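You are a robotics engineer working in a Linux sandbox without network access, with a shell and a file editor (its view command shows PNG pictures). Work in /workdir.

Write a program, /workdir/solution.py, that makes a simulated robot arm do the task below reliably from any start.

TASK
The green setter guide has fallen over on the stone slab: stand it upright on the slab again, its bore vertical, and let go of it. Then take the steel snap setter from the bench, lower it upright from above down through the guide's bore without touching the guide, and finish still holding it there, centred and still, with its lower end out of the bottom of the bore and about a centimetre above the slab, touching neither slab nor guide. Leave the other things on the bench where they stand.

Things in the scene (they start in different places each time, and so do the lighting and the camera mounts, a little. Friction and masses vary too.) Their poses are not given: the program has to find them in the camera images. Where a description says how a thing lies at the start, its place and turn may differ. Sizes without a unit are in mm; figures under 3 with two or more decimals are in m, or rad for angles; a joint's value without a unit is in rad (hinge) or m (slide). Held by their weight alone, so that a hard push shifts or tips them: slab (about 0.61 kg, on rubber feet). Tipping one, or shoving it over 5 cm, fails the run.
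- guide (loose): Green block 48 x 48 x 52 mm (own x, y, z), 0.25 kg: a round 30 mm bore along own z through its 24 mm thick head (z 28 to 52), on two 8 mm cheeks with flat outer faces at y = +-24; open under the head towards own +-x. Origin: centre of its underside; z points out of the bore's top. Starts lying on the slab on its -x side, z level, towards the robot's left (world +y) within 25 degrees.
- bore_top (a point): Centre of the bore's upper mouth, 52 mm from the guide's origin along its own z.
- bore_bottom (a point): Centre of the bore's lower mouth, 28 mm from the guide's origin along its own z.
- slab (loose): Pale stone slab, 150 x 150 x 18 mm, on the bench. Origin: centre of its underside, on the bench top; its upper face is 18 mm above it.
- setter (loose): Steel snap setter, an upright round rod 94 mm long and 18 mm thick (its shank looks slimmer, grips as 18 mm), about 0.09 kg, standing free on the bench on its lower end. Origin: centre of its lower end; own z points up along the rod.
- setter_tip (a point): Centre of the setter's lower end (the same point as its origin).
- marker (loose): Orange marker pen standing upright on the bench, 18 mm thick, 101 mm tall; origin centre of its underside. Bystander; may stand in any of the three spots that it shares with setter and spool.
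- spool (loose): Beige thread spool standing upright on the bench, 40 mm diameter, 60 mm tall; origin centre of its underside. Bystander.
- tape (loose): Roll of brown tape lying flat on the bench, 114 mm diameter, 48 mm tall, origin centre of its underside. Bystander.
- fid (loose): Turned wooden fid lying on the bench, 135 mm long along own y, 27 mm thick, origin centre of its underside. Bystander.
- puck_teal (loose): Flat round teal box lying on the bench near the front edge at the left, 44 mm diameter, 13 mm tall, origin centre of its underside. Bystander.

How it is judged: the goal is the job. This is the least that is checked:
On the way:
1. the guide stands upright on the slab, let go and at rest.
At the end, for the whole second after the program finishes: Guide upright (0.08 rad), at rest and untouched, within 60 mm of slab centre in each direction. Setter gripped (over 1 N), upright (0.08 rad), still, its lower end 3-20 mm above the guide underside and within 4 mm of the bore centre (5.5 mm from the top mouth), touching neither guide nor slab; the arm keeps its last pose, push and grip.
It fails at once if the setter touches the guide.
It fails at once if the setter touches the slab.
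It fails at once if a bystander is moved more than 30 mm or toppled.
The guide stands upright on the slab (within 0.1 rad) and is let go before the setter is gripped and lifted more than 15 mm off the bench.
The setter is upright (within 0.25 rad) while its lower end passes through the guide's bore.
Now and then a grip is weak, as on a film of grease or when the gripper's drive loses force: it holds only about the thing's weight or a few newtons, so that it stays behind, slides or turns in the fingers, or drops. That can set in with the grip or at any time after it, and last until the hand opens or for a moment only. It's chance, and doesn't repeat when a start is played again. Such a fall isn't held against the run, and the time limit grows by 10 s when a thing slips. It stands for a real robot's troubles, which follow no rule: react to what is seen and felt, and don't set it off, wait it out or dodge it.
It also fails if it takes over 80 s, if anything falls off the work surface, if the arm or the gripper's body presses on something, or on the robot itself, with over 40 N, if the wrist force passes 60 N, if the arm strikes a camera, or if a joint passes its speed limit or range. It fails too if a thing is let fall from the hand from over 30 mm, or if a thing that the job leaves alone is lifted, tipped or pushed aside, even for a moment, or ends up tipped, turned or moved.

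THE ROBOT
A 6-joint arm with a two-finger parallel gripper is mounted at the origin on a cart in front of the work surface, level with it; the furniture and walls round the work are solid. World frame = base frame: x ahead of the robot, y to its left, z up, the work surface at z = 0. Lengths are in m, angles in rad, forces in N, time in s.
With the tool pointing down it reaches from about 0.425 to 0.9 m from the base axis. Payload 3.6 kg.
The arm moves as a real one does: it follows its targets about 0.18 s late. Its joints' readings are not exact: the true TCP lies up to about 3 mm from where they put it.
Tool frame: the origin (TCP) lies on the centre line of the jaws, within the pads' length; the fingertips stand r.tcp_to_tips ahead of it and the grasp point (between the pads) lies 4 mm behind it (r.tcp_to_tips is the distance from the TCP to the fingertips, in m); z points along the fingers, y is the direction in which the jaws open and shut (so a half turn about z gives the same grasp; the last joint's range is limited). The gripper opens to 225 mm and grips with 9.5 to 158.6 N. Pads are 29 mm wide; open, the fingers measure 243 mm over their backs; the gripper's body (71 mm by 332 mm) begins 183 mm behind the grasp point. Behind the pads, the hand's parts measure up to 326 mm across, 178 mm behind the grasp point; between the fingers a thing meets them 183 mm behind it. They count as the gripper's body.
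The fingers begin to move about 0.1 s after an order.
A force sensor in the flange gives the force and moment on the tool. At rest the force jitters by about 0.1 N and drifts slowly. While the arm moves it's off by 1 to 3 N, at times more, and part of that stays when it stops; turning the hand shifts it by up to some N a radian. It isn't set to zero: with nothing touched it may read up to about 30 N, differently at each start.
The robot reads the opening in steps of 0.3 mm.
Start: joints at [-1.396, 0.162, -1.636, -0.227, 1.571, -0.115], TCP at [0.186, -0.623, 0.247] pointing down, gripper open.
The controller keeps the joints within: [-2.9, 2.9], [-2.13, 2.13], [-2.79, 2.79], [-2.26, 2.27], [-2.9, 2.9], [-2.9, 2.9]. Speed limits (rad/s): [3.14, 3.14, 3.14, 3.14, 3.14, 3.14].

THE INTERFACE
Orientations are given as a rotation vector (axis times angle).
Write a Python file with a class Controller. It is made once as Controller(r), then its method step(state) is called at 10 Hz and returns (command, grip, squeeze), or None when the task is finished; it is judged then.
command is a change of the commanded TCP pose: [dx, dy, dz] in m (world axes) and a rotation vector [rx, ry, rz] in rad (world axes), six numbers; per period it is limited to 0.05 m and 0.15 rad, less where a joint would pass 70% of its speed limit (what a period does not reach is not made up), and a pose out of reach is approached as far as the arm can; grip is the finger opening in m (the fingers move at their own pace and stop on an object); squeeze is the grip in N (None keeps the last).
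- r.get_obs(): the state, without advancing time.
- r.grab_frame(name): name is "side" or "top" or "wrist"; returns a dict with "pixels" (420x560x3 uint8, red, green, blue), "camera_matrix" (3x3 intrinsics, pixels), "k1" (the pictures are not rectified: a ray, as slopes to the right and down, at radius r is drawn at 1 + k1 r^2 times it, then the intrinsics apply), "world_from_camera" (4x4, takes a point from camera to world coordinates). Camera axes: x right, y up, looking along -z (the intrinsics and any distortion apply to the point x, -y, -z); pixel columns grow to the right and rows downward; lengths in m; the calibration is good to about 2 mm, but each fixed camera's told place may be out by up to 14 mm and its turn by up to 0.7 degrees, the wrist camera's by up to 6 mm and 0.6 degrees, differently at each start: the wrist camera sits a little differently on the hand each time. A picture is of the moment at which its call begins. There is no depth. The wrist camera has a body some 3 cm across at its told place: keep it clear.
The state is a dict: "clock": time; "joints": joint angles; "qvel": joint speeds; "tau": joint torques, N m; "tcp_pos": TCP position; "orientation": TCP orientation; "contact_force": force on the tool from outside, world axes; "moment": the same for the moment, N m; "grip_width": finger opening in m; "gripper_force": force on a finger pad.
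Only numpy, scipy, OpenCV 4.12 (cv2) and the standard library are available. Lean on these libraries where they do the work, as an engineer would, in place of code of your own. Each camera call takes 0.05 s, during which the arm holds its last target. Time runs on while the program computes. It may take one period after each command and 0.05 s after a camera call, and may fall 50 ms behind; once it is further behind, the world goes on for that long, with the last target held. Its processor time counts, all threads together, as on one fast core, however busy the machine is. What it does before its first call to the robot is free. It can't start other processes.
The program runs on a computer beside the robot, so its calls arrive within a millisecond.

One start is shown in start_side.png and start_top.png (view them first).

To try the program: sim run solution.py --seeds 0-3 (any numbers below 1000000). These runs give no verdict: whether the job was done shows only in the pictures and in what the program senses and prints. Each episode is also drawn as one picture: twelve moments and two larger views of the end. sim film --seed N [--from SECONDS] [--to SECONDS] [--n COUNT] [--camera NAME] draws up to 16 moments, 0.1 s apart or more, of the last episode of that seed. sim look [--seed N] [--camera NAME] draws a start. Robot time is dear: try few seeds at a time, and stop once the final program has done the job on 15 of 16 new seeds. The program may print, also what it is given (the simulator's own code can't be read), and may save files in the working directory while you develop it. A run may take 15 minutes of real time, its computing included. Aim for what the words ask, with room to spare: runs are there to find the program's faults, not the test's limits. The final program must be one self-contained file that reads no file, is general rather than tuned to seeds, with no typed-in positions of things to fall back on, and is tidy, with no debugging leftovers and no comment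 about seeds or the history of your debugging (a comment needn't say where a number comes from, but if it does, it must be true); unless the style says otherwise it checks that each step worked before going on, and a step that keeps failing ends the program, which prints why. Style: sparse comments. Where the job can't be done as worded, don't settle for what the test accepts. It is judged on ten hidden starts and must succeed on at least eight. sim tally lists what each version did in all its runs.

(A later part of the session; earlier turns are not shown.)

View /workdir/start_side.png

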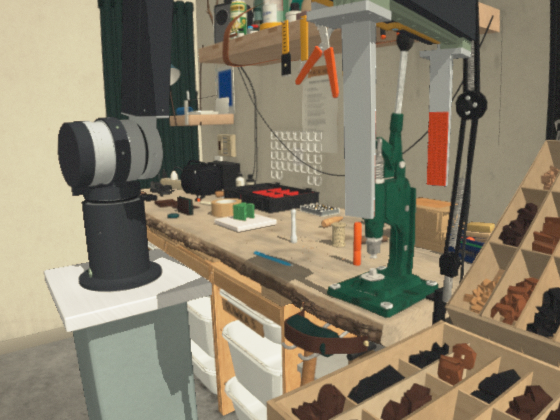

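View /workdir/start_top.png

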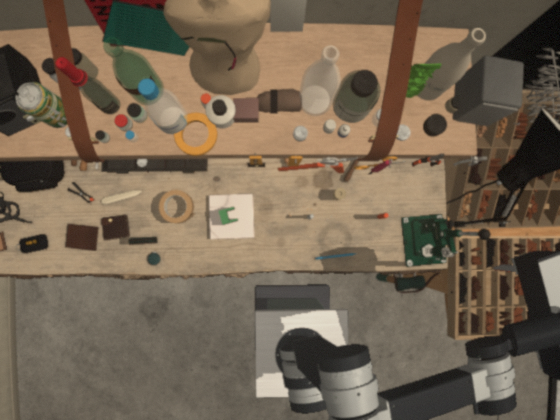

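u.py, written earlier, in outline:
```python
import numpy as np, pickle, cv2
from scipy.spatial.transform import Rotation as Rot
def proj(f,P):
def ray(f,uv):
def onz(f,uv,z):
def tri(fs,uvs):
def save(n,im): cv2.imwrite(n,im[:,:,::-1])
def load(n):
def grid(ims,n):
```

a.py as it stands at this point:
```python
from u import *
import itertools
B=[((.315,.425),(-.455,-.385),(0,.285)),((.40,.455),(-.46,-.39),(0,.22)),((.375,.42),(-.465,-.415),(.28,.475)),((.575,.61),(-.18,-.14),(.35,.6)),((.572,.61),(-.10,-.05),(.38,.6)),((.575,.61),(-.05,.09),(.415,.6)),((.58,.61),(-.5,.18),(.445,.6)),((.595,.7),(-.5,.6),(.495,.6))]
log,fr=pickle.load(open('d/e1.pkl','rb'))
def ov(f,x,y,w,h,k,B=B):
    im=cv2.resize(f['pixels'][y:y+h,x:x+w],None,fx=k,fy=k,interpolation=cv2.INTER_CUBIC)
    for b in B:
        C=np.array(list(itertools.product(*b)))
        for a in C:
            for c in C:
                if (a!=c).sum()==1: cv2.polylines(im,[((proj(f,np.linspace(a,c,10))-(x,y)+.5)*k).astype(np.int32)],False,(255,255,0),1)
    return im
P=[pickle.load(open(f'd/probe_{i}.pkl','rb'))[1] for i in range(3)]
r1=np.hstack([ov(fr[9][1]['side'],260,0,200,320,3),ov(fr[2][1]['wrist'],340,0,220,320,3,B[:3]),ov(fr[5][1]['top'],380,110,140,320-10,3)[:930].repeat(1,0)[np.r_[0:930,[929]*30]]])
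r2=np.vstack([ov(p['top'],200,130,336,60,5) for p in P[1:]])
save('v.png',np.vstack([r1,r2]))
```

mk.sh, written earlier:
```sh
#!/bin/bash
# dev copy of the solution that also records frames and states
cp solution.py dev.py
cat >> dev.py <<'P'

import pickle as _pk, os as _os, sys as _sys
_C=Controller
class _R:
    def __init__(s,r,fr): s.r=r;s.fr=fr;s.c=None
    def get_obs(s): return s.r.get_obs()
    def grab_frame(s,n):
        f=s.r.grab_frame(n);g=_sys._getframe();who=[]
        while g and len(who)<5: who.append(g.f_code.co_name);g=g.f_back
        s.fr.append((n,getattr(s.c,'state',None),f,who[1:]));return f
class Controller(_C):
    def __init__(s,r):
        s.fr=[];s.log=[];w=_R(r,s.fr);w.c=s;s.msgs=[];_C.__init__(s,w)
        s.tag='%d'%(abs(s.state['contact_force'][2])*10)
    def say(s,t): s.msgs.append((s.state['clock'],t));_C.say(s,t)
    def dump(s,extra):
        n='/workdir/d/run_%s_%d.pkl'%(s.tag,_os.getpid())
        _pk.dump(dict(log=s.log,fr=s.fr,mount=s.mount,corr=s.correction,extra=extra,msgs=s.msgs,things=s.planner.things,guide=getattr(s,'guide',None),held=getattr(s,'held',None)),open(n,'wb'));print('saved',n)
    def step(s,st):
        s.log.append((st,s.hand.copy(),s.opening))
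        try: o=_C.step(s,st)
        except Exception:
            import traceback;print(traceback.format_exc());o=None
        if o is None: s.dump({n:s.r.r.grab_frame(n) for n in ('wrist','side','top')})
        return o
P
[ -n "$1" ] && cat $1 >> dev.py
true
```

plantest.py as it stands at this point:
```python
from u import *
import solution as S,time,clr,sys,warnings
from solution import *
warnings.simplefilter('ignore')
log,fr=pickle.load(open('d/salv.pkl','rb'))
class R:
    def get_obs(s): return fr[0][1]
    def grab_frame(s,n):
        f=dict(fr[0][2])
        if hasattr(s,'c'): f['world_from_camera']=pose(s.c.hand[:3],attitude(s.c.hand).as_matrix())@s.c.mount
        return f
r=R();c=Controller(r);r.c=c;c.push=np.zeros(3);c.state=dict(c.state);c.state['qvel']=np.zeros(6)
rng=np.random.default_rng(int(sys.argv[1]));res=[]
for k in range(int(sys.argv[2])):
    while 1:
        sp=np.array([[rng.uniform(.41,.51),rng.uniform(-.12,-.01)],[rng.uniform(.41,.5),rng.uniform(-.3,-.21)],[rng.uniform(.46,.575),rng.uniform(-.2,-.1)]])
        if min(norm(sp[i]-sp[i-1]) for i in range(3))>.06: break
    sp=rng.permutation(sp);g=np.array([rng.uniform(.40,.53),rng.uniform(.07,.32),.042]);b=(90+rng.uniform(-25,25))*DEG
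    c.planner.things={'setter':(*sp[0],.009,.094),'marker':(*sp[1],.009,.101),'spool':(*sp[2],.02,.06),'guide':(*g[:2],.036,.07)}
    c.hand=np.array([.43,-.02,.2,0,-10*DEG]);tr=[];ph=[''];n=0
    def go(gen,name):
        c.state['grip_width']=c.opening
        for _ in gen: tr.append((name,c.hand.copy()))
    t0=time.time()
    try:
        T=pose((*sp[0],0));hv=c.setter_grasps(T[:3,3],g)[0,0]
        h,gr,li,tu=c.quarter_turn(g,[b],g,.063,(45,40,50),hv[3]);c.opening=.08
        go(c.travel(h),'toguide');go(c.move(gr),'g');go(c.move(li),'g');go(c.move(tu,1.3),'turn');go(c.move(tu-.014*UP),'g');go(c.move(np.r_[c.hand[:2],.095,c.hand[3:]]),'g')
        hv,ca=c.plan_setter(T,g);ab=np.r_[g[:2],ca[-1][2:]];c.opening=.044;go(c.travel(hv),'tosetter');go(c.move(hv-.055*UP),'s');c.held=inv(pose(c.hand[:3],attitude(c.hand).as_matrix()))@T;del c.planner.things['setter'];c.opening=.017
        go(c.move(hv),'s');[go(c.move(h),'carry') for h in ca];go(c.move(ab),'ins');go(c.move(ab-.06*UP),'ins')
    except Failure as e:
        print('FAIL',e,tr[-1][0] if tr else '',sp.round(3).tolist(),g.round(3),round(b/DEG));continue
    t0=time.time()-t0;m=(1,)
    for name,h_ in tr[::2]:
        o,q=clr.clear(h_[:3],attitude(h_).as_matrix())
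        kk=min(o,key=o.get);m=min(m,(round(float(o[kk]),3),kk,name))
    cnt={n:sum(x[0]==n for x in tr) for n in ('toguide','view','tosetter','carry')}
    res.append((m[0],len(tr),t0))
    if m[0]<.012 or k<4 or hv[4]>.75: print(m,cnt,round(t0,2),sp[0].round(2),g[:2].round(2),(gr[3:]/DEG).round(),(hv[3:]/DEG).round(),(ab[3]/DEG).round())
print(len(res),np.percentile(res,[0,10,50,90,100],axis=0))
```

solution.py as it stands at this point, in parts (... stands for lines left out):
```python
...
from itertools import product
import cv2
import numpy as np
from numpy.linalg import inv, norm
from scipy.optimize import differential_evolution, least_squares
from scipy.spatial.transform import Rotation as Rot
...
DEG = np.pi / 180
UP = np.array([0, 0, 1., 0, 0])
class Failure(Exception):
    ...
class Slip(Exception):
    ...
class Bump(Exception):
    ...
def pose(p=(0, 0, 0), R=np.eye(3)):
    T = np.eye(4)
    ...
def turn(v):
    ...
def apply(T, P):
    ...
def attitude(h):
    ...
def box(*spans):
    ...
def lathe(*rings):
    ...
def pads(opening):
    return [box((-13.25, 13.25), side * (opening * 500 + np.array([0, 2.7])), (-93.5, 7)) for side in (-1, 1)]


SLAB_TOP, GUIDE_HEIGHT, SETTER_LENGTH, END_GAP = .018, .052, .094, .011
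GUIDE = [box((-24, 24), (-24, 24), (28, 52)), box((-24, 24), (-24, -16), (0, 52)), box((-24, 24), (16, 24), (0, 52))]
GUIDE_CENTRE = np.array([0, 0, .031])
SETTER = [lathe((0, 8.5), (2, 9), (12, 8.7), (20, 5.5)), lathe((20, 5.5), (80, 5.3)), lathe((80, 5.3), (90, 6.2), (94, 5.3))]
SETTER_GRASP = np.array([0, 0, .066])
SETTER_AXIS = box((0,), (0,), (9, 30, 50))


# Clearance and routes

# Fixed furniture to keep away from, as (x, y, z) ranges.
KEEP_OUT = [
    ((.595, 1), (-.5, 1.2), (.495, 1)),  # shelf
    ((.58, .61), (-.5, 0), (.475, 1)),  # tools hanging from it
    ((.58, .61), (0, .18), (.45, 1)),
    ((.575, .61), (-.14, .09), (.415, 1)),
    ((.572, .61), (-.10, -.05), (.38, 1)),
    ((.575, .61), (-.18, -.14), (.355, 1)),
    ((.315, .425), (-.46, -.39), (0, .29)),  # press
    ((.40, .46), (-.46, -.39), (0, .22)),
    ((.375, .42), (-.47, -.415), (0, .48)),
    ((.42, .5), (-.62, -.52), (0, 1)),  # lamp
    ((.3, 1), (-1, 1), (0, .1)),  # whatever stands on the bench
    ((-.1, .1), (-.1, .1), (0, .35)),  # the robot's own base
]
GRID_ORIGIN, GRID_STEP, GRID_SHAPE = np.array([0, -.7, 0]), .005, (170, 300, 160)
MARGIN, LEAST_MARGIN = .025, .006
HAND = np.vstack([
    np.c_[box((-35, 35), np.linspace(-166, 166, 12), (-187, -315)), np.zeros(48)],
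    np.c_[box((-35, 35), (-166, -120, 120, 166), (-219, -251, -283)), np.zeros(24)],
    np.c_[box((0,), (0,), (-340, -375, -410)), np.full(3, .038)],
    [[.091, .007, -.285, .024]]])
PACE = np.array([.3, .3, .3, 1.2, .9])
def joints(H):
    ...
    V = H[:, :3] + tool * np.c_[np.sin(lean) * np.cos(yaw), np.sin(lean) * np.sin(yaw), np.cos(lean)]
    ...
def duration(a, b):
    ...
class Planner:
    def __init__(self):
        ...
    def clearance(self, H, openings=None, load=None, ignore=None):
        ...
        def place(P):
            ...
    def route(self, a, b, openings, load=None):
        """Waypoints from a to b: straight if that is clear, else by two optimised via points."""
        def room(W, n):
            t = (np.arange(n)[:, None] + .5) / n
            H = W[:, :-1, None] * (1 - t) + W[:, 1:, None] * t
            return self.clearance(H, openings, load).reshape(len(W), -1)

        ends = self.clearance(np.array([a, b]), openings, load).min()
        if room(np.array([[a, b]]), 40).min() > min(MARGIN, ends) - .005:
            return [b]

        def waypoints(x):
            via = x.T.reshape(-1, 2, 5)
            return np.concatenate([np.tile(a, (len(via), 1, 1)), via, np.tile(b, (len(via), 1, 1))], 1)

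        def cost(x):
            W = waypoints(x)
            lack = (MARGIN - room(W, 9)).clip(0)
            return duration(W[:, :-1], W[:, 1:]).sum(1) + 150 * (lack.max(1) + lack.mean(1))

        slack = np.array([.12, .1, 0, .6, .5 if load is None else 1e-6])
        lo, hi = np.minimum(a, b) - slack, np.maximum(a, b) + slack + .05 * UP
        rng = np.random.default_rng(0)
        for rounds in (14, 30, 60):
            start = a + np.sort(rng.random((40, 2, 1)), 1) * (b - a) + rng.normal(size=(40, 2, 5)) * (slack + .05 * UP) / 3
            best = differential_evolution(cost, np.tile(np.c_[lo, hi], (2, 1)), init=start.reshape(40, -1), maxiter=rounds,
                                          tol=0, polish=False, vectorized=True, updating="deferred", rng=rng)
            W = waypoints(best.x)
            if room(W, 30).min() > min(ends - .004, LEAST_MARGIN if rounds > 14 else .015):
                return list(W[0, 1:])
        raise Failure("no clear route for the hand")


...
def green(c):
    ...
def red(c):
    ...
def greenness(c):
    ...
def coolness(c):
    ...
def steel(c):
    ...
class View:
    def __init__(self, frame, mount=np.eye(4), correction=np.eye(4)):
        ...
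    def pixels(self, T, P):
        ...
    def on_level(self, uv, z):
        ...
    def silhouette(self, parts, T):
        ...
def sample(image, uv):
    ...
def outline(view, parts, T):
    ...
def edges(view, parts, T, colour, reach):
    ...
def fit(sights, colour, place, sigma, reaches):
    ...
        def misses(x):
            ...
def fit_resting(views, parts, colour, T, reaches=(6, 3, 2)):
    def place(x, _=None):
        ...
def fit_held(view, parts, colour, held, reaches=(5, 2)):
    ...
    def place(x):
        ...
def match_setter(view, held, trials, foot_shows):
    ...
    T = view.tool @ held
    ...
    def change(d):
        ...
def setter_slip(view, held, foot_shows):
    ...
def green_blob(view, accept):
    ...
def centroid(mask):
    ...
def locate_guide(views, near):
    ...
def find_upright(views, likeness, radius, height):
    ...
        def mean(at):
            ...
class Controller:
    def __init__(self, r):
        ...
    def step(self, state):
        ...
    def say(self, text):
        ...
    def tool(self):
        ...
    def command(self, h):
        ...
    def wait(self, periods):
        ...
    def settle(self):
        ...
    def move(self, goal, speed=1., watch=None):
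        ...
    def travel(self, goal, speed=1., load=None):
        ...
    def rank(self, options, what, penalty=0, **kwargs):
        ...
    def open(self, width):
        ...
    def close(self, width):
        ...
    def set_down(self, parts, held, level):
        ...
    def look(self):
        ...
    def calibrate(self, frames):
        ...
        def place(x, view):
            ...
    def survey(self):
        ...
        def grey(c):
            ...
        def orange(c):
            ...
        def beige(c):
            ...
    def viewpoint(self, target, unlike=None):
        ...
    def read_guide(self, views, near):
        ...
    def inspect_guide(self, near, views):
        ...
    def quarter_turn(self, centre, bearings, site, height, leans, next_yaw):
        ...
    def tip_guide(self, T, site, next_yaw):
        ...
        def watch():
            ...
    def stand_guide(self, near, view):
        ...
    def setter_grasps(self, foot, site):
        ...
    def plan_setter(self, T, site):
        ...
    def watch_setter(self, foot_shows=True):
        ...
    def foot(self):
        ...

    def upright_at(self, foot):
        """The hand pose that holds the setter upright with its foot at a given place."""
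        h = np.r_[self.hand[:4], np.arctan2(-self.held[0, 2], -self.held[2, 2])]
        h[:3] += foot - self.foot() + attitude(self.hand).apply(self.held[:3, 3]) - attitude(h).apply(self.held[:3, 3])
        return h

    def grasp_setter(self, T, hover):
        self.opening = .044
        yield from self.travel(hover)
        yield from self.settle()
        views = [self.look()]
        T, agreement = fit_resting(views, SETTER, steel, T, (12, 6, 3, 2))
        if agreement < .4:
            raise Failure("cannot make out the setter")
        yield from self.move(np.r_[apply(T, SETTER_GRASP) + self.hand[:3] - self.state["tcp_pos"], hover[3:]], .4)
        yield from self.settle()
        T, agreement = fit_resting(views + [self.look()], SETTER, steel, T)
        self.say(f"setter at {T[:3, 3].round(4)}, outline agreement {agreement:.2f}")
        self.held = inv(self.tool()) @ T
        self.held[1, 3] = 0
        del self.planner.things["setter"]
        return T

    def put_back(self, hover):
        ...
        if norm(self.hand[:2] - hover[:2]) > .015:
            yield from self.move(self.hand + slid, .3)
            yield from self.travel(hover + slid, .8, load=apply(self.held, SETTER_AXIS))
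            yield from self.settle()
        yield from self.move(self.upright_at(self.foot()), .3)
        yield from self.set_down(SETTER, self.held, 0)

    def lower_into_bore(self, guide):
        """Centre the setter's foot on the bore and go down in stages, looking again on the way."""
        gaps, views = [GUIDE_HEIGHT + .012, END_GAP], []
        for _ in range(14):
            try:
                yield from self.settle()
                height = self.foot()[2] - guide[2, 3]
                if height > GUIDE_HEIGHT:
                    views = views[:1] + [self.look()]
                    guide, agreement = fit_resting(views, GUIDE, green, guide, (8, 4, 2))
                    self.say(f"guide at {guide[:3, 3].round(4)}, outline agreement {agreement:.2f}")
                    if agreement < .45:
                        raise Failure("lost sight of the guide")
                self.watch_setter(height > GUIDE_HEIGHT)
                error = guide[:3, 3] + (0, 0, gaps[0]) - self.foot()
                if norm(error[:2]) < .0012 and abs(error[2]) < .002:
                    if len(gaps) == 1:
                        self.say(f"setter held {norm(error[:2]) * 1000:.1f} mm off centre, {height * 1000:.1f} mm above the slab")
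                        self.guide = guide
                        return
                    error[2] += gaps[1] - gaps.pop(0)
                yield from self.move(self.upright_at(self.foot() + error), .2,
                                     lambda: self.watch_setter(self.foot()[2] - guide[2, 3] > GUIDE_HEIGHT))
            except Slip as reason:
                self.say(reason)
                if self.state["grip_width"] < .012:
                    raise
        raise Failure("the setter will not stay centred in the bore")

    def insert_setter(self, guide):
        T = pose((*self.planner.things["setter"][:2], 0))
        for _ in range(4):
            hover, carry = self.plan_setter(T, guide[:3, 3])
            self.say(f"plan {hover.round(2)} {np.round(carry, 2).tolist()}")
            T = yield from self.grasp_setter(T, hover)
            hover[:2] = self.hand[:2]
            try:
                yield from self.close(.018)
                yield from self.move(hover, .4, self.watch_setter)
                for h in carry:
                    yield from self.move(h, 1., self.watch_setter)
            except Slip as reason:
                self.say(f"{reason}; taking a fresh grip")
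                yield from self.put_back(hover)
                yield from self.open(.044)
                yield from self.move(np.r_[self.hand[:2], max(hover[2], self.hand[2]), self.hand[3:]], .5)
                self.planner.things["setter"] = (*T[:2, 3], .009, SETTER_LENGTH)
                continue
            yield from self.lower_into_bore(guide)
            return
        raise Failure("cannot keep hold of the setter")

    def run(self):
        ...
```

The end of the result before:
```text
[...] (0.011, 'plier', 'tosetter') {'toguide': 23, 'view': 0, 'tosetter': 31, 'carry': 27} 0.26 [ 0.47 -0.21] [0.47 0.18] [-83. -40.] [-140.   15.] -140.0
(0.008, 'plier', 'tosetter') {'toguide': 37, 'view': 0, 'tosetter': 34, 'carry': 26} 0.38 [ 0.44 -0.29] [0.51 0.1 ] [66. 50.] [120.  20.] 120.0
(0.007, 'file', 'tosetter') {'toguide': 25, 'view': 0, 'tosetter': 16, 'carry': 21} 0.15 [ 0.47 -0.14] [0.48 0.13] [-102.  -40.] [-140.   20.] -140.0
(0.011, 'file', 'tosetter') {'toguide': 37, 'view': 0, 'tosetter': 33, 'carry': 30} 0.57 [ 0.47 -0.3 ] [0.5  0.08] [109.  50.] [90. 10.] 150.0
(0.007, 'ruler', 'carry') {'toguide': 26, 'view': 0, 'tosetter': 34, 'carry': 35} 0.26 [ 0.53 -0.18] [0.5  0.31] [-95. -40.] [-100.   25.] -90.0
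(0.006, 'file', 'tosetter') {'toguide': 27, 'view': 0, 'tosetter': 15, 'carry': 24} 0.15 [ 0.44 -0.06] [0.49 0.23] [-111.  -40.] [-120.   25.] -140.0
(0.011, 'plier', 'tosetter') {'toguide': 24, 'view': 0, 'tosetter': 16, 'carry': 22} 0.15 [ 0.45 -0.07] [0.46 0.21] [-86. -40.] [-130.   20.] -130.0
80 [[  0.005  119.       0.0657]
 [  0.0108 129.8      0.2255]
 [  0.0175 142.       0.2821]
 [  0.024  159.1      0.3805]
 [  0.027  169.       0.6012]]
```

```bash
cd /workdir; python3 - <<'E'
s=open('solution.py').read()
def rp(a,b,n=1):
    global s
    assert s.count(a)==n,a
    s=s.replace(a,b)
def between(a,b,new):
    global s
    i=s.index(a);j=s.index(b,i) if b else len(s)
    s=s[:i]+new+s[j:]
s=s.replace(", .61), (",", 1), (")
between("HAND = np","    np.c_[box((0,), (0,), (-340",'''HAND = np.vstack([  # points and their radii: body, wrist, camera
    np.c_[box((-35, 0, 35), np.linspace(-166, 166, 12), (-315,)), np.zeros(36)],
    np.c_[box((-35, 35), (-166, -125, -70, 70, 125, 166), (-187, -230, -272)), np.zeros(36)],
''')
between("        def room(W, n)","        def waypoints",'''        def along(W, n):
            t = (np.arange(n)[:, None] + .5) / n
            return (W[:, :-1, None] * (1 - t) + W[:, 1:, None] * t).reshape(len(W), -1, 5)

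        def clear(W, margin):
            H = along(W, 30)[0]
            near_ends = self.clearance(np.array([a, b]), openings, load) + .02 * np.c_[duration(a, H), duration(H, b)]
            return np.all(self.clearance(H, openings, load) > near_ends.min(1).clip(max=margin) - .004)

        if clear(np.array([[a, b]]), MARGIN):
            return [b]

''')
rp("room(W, 9)","self.clearance(along(W, 9), openings, load)")
rp("for rounds in (14, 30, 60):","for rounds, margin in ((14, .02), (25, .016), (40, .011)):")
rp("if room(W, 30).min() > min(ends - .004, LEAST_MARGIN if rounds > 14 else .015):","if clear(W, margin):")
open('solution.py','w').write(s)
E
sed -i 's/ or k<4 or hv\[4\]>.75//' plantest.py
for i in 1 2 3; do OMP_NUM_THREADS=1 python3 plantest.py $i 80 > d/pt$i.txt & done; wait; cat d/pt?.txt; rm d/run_*; ./mk.sh; sim run dev.py --seeds 1-3
```

```text
(0.011, 'plier2', 'tosetter') {'toguide': 36, 'view': 0, 'tosetter': 29, 'carry': 19} 0.8 [ 0.5  -0.03] [0.51 0.09] [106.  40.] [120.  25.] 120.0
(0.011, 'shelf', 'toguide') {'toguide': 36, 'view': 0, 'tosetter': 37, 'carry': 18} 0.47 [ 0.57 -0.12] [0.51 0.3 ] [66. 45.] [110.  40.] 110.0
(0.009, 'shelf', 'turn') {'toguide': 38, 'view': 0, 'tosetter': 47, 'carry': 20} 0.29 [ 0.57 -0.19] [0.53 0.3 ] [72. 45.] [110.  40.] 110.0
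(0.009, 'lever', 'carry') {'toguide': 24, 'view': 0, 'tosetter': 37, 'carry': 32} 0.64 [ 0.48 -0.27] [0.42 0.31] [-75. -40.] [-90.  15.] -80.0
80 [[  0.009  126.       0.239 ]
 [  0.014  132.9      0.2611]
 [  0.02   143.       0.3557]
 [  0.025  162.       0.5329]
 [  0.031  175.       0.7973]]
(0.01, 'file', 'tosetter') {'toguide': 26, 'view': 0, 'tosetter': 32, 'carry': 29} 0.27 [ 0.49 -0.15] [0.49 0.3 ] [-97. -40.] [-130.   25.] -130.0
(0.009, 'ruler', 'turn') {'toguide': 22, 'view': 0, 'tosetter': 26, 'carry': 24} 0.27 [ 0.48 -0.18] [0.53 0.1 ] [-95. -40.] [-130.   25.] -150.0
(0.008, 'file', 'tosetter') {'toguide': 39, 'view': 0, 'tosetter': 37, 'carry': 21} 0.38 [ 0.43 -0.1 ] [0.48 0.1 ] [79. 40.] [80. 40.] 80.0
80 [[  0.008  122.       0.2389]
 [  0.017  131.9      0.2611]
 [  0.021  142.       0.3382]
 [  0.025  159.1      0.4859]
 [  0.031  173.       0.786 ]]
(0.01, 'plier2', 'tosetter') {'toguide': 35, 'view': 0, 'tosetter': 37, 'carry': 20} 0.86 [ 0.47 -0.14] [0.52 0.09] [83. 40.] [90. 40.] 90.0
80 [[  0.01   129.       0.241 ]
 [  0.0159 133.       0.2653]
 [  0.021  143.       0.3557]
 [  0.026  160.       0.611 ]
 [  0.029  169.       0.8945]]
seed 1: ran (34.13 s, 1.08 s of it while the program computed)
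  peaks (forces smoothed over 0.04 s; joint_speed as a share of its limit): {'wrist_N': 6.86, 'joint_speed': 0.27}
  printed:
      4.4 s  wrist camera off by [ 4.1  2.2 -1.7] mm [ 0.0027  0.0011 -0.006 ], outline agreement 0.99
      4.4 s  setter at [ 0.462 -0.035], score 1.00
      4.4 s  marker at [ 0.36  -0.139], score 0.36
      4.4 s  spool at [ 0.462 -0.134], score 0.94
      4.4 s  guide at [0.4347 0.2387 0.0418], bore along [-0.24  0.97  0.  ], outline agreement 0.99
      8.9 s  guide at [0.4366 0.2395 0.0411], outline agreement 0.98
     10.9 s  gripped at 47.9 mm with 40 N
     18.6 s  guide at [0.4353 0.2394 0.0482], bore along [0. 0. 1.], outline agreement 0.98
     18.6 s  plan [ 0.46 -0.03  0.12  1.92  0.44] [[0.4, 0.23, 0.15, 1.92, 0.44]]
     23.7 s  setter at [ 0.4617 -0.0373 -0.0005], outline agreement 0.87
     24.5 s  gripped at 17.2 mm with 40 N
     28.0 s  guide at [0.4349 0.238  0.0169], outline agreement 0.88
     29.9 s  guide at [0.4353 0.2374 0.0161], outline agreement 0.92
     32.1 s  setter held 0.2 mm off centre, 11.2 mm above the slab
     32.1 s  done
    saved /workdir/d/run_57_1902.pkl
seed 2: ran (34.96 s, 1.16 s of it while the program computed)
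  peaks (forces smoothed over 0.04 s; joint_speed as a share of its limit): {'wrist_N': 9.06, 'joint_speed': 0.43}
  printed:
      4.5 s  wrist camera off by [-0.5  4.2  0.2] mm [-0.0002  0.0054  0.0037], outline agreement 0.98
      4.5 s  setter at [ 0.546 -0.158], score 1.00
      4.5 s  marker at [ 0.427 -0.281], score 1.00
      4.5 s  spool at [ 0.433 -0.049], score 0.97
      4.5 s  guide at [0.4214 0.1869 0.0417], bore along [0.04 1.   0.  ], outline agreement 0.94
      7.9 s  guide at [0.4238 0.1864 0.0414], outline agreement 0.94
      9.9 s  gripped at 47.9 mm with 40 N
     17.8 s  guide at [0.423  0.1883 0.0478], bore along [0. 0. 1.], outline agreement 0.96
     17.8 s  plan [ 0.55 -0.16  0.12 -1.92  0.44] [[0.42, -0.08, 0.15, -2.14, 0.44], [0.4, 0.03, 0.2, -2.1, 0.44], [0.39, 0.2, 0.15, -1.92, 0.44]]
     22.5 s  setter at [ 5.454e-01 -1.613e-01 -5.000e-04], outline agreement 0.94
     23.2 s  gripped at 17.2 mm with 40 N
     28.7 s  guide at [0.4238 0.1877 0.0164], outline agreement 0.99
     30.6 s  guide at [0.4238 0.1877 0.0162], outline agreement 0.95
     32.8 s  setter held 0.3 mm off centre, 11.1 mm above the slab
     32.8 s  done
    saved /workdir/d/run_190_1903.pkl
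seed 3: ran (35.59 s, 1.19 s of it while the program computed)
  peaks (forces smoothed over 0.04 s; joint_speed as a share of its limit): {'wrist_N': 7.93, 'joint_speed': 0.29}
  printed:
      4.5 s  wrist camera off by [-0.7  0.1 -3.8] mm [ 0.0025 -0.0019 -0.0032], outline agreement 0.98
      4.5 s  setter at [ 0.471 -0.037], score 1.00
      4.5 s  marker at [ 0.416 -0.235], score 0.73
      4.5 s  spool at [ 0.493 -0.188], score 0.94
      4.5 s  guide at [0.3867 0.1953 0.0417], bore along [-0.11  0.99  0.  ], outline agreement 0.96
      8.8 s  guide at [0.3885 0.1953 0.041 ], outline agreement 0.97
     10.8 s  gripped at 47.9 mm with 40 N
     18.4 s  guide at [0.3875 0.196  0.0479], bore along [0. 0. 1.], outline agreement 0.98
     18.4 s  plan [ 0.47 -0.04  0.12  1.92  0.52] [[0.39, -0.01, 0.17, 1.91, 0.52], [0.36, 0.05, 0.2, 1.88, 0.52], [0.35, 0.18, 0.15, 1.92, 0.52]]
     23.8 s  setter at [ 0.4723 -0.0386 -0.0007], outline agreement 0.89
     24.6 s  gripped at 17.2 mm with 40 N
     29.5 s  guide at [0.3873 0.1931 0.0164], outline agreement 0.98
     31.4 s  guide at [0.3878 0.1923 0.0155], outline agreement 0.95
     33.6 s  setter held 0.1 mm off centre, 11.1 mm above the slab
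     33.6 s  done
    saved /workdir/d/run_5_1905.pkl
seed 1 drawn, picture: /workdir/pics/film_8_1.png
seed 2 drawn, picture: /workdir/pics/film_8_2.png
seed 3 drawn, picture: /workdir/pics/film_8_3.png
3 run
```

```bash
cd /workdir; cat > a.py <<'E'
from u import *
import glob
ims=[];r2=[]
for n in sorted(glob.glob('d/run_*'),key=lambda n:n[-8:]):
    D=load(n);F=[f for nm,st,f,w in D['fr'] if w[0]=='survey' and nm=='wrist']
    e=D['extra'];c=proj(e['side'],D['guide'][:3,3]+[0,0,.04])[0].astype(int)
    ims+=[F[1]['pixels'],F[2]['pixels'],np.hstack([cv2.resize(e['wrist']['pixels'][160:280,235:315],(280,420),interpolation=cv2.INTER_CUBIC),cv2.resize(e['side']['pixels'][c[1]-30:c[1]+30,c[0]-20:c[0]+20],(280,420),interpolation=cv2.INTER_CUBIC)])]
save('v.png',grid(ims,3))
E
python3 a.py
```

View /workdir/v.png

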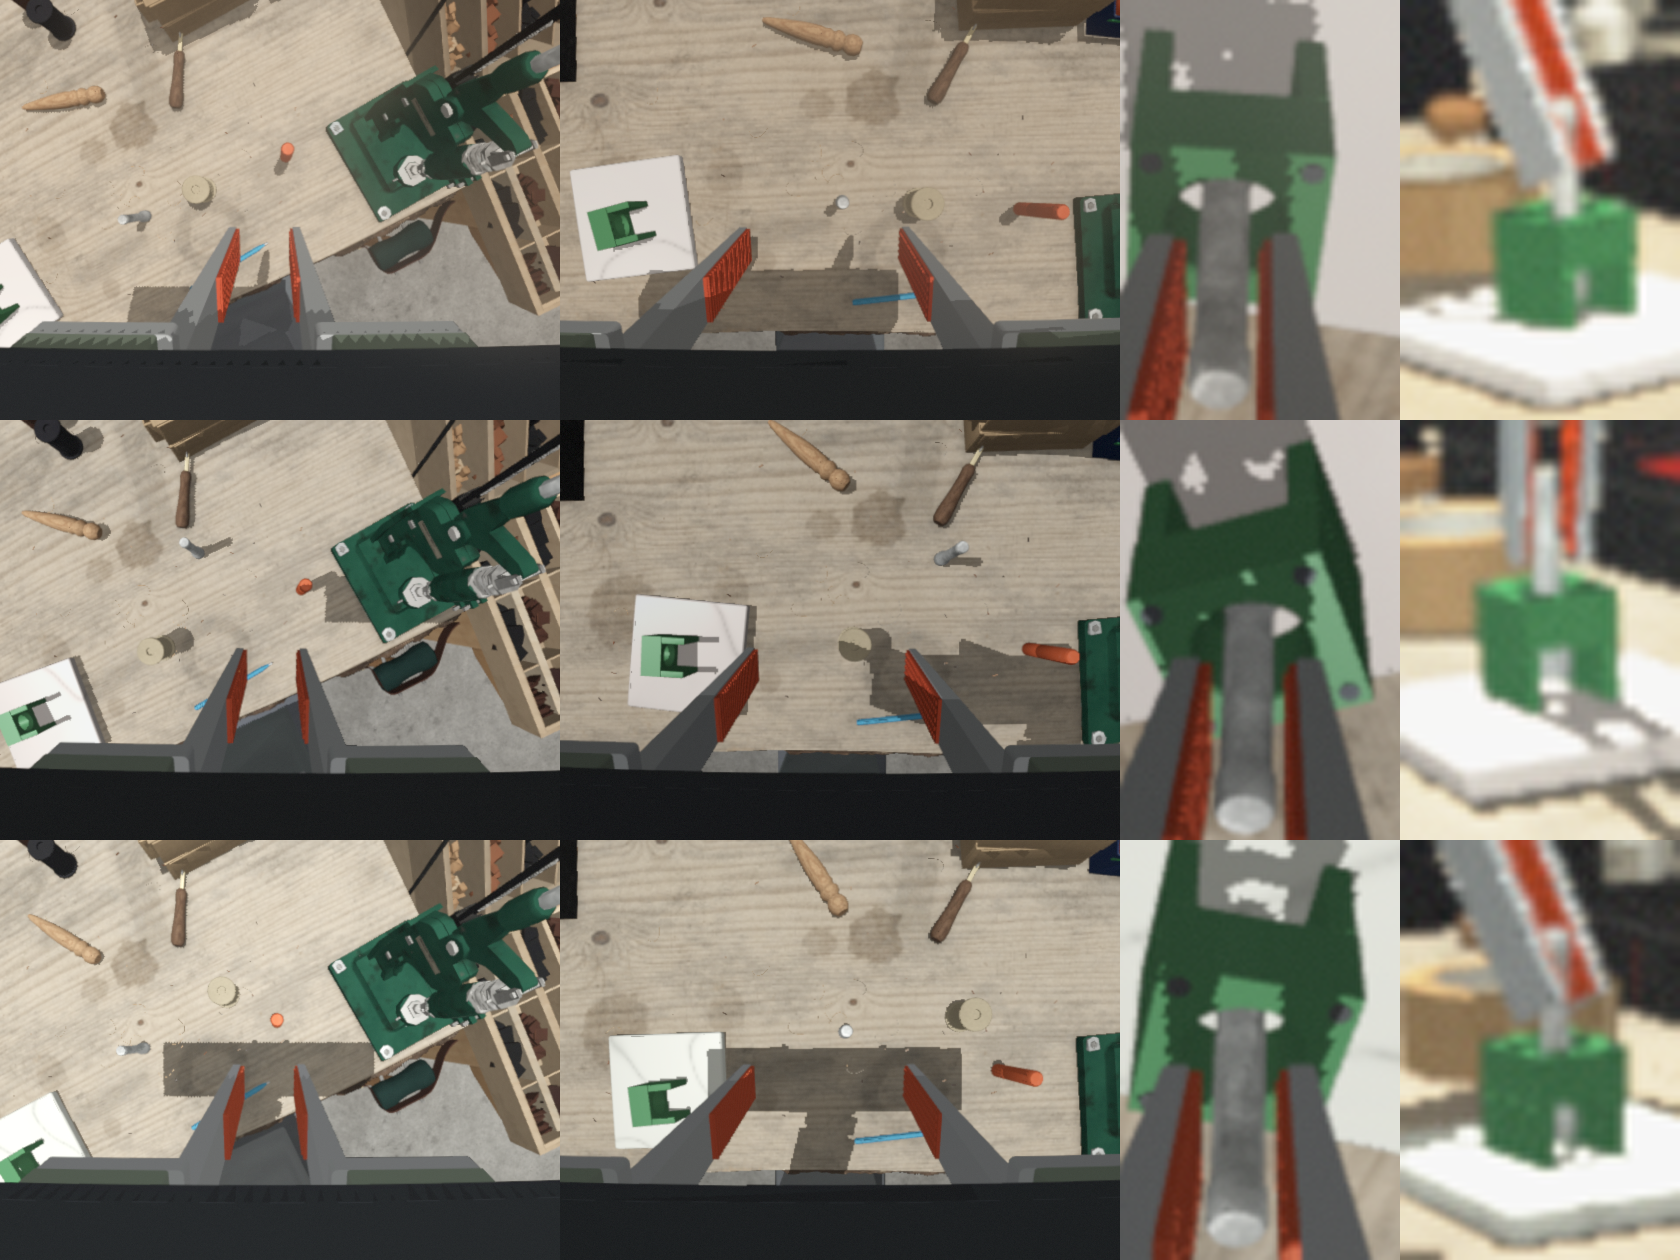

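```bash
cd /workdir; cat > a.py <<'E'
from u import *
import glob
import solution as S
from solution import *
def free(views,parts,col,T,sz=.02):
    def place(x, _=None): return pose(T[:3, 3] + x[:3], turn((0, 0, x[3])) @ T[:3, :3])
    x,a=fit([(v,parts) for v in views],col,place,(.02,.02,sz,.2),(8,4,2,2));return place(x),round(float(a),2)
rods=[]
for n in sorted(glob.glob('d/run_*'),key=lambda n:n[-8:]):
    D=load(n);G=lambda k:[View(f,D['mount'],D['corr']) for nm,st,f,w in D['fr'] if w[:2]==['look',k]]
    g=G('tip_guide');s=G('grasp_setter');l=G('lower_into_bore');T0=locate_guide(g[:1],D['guide'][:3,3])[0]
    z=lambda r:(round(r[0][2,3]*1000,1).item(),r[1])
    p=s[1].tool[:3,3]*[1,1,0]
    print(n,'lying',z(free(g[:2],GUIDE,green,T0)),'released',z(free(g[-2:],GUIDE,green,D['guide'])),'ins',z(free(l[:2],GUIDE,green,D['guide'])),'rod',z(free(s,SETTER,steel,pose(p))),z(free(s[:1],SETTER,steel,pose(p))),z(free(s[1:],SETTER,steel,pose(p))))
    rods.append((s,free(s,SETTER,steel,pose(p))[0]))
    F=[View(f,D['mount'],D['corr']) for nm,st,f,w in D['fr'] if w[0]=='survey' and nm=='wrist'];c=F[2].rgb
    print('   marker',np.percentile(((c[...,0]-c[...,1])/(c[...,0]+1))[150:250,440:520],[50,93,97]),'wood',np.median(coolness(c[:200,140:420])),np.median(greenness(c[:200,140:420])),'rod',coolness(sample(s[0].rgb,s[0].pixels(pose(p),SETTER_AXIS)[None])))
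# radial residual profile
ims=[]
for s,T in rods:
    for v in s:
        X,q,n,c=edges(v,SETTER,T,steel,2);r=((q-v.pixels(T,X))*n).sum(1)
        print([(zz,round(float(np.median(r[m])),2)) for zz,m in (('bottom',X[:,2]<.0025),('foot',(X[:,2]>.003)&(X[:,2]<.012)),('cone',(X[:,2]>.013)&(X[:,2]<.02)),('shank',(X[:,2]>.022)&(X[:,2]<.078)),('head',(X[:,2]>.08)&(X[:,2]<.091)),('top',X[:,2]>.0915)) if m.any()])
        ims.append(draw(S,v,[(SETTER,T)],w=110,k=5))
save('v.png',grid(ims,3))
E
python3 a.py
```

View /workdir/v.png

```text
d/run_57_1902.pkl lying (38.4, 0.7) released (15.8, 0.99) ins (14.3, 0.92) rod (-4.1, 0.88) (-3.1, 0.89) (-3.9, 0.89)
   marker [0.0809 0.3514 0.3862] wood -0.10869565 0.01039501 rod [[-0.0388 -0.0378 -0.0385]]
d/run_190_1903.pkl lying (40.3, 0.91) released (16.5, 0.96) ins (15.7, 0.95) rod (-3.6, 0.96) (-1.8, 0.96) (-3.8, 0.97)
   marker [0.0641 0.5095 0.5417] wood -0.09063444 0.011764706 rod [[-0.0028 -0.0047 -0.0057]]
d/run_5_1905.pkl lying (40.0, 0.98) released (15.1, 0.99) ins (13.7, 0.96) rod (-4.5, 0.93) (-4.9, 0.91) (-4.7, 0.93)
   marker [0.0543 0.4123 0.519 ] wood -0.084033616 0.013916501 rod [[-0.0059 -0.0063 -0.0054]]
[('bottom', 0.24), ('foot', -0.2), ('cone', 0.91), ('shank', 0.35), ('head', 0.66), ('top', 0.37)]
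[('bottom', 0.36), ('foot', -0.17), ('cone', 1.5), ('shank', 0.38), ('head', 0.76), ('top', 0.39)]
[('bottom', 0.42), ('foot', -0.08), ('cone', 0.98), ('shank', 0.36), ('head', 0.54), ('top', 0.5)]
[('bottom', 0.31), ('foot', -0.26), ('cone', 0.94), ('shank', 0.38), ('head', 0.77), ('top', 0.43)]
[('bottom', 0.21), ('foot', -0.13), ('cone', 1.16), ('shank', 0.15), ('head', 0.6), ('top', 0.08)]
[('bottom', 0.09), ('foot', -0.16), ('cone', 1.01), ('shank', 0.37), ('head', 0.77), ('top', 0.29)]
```

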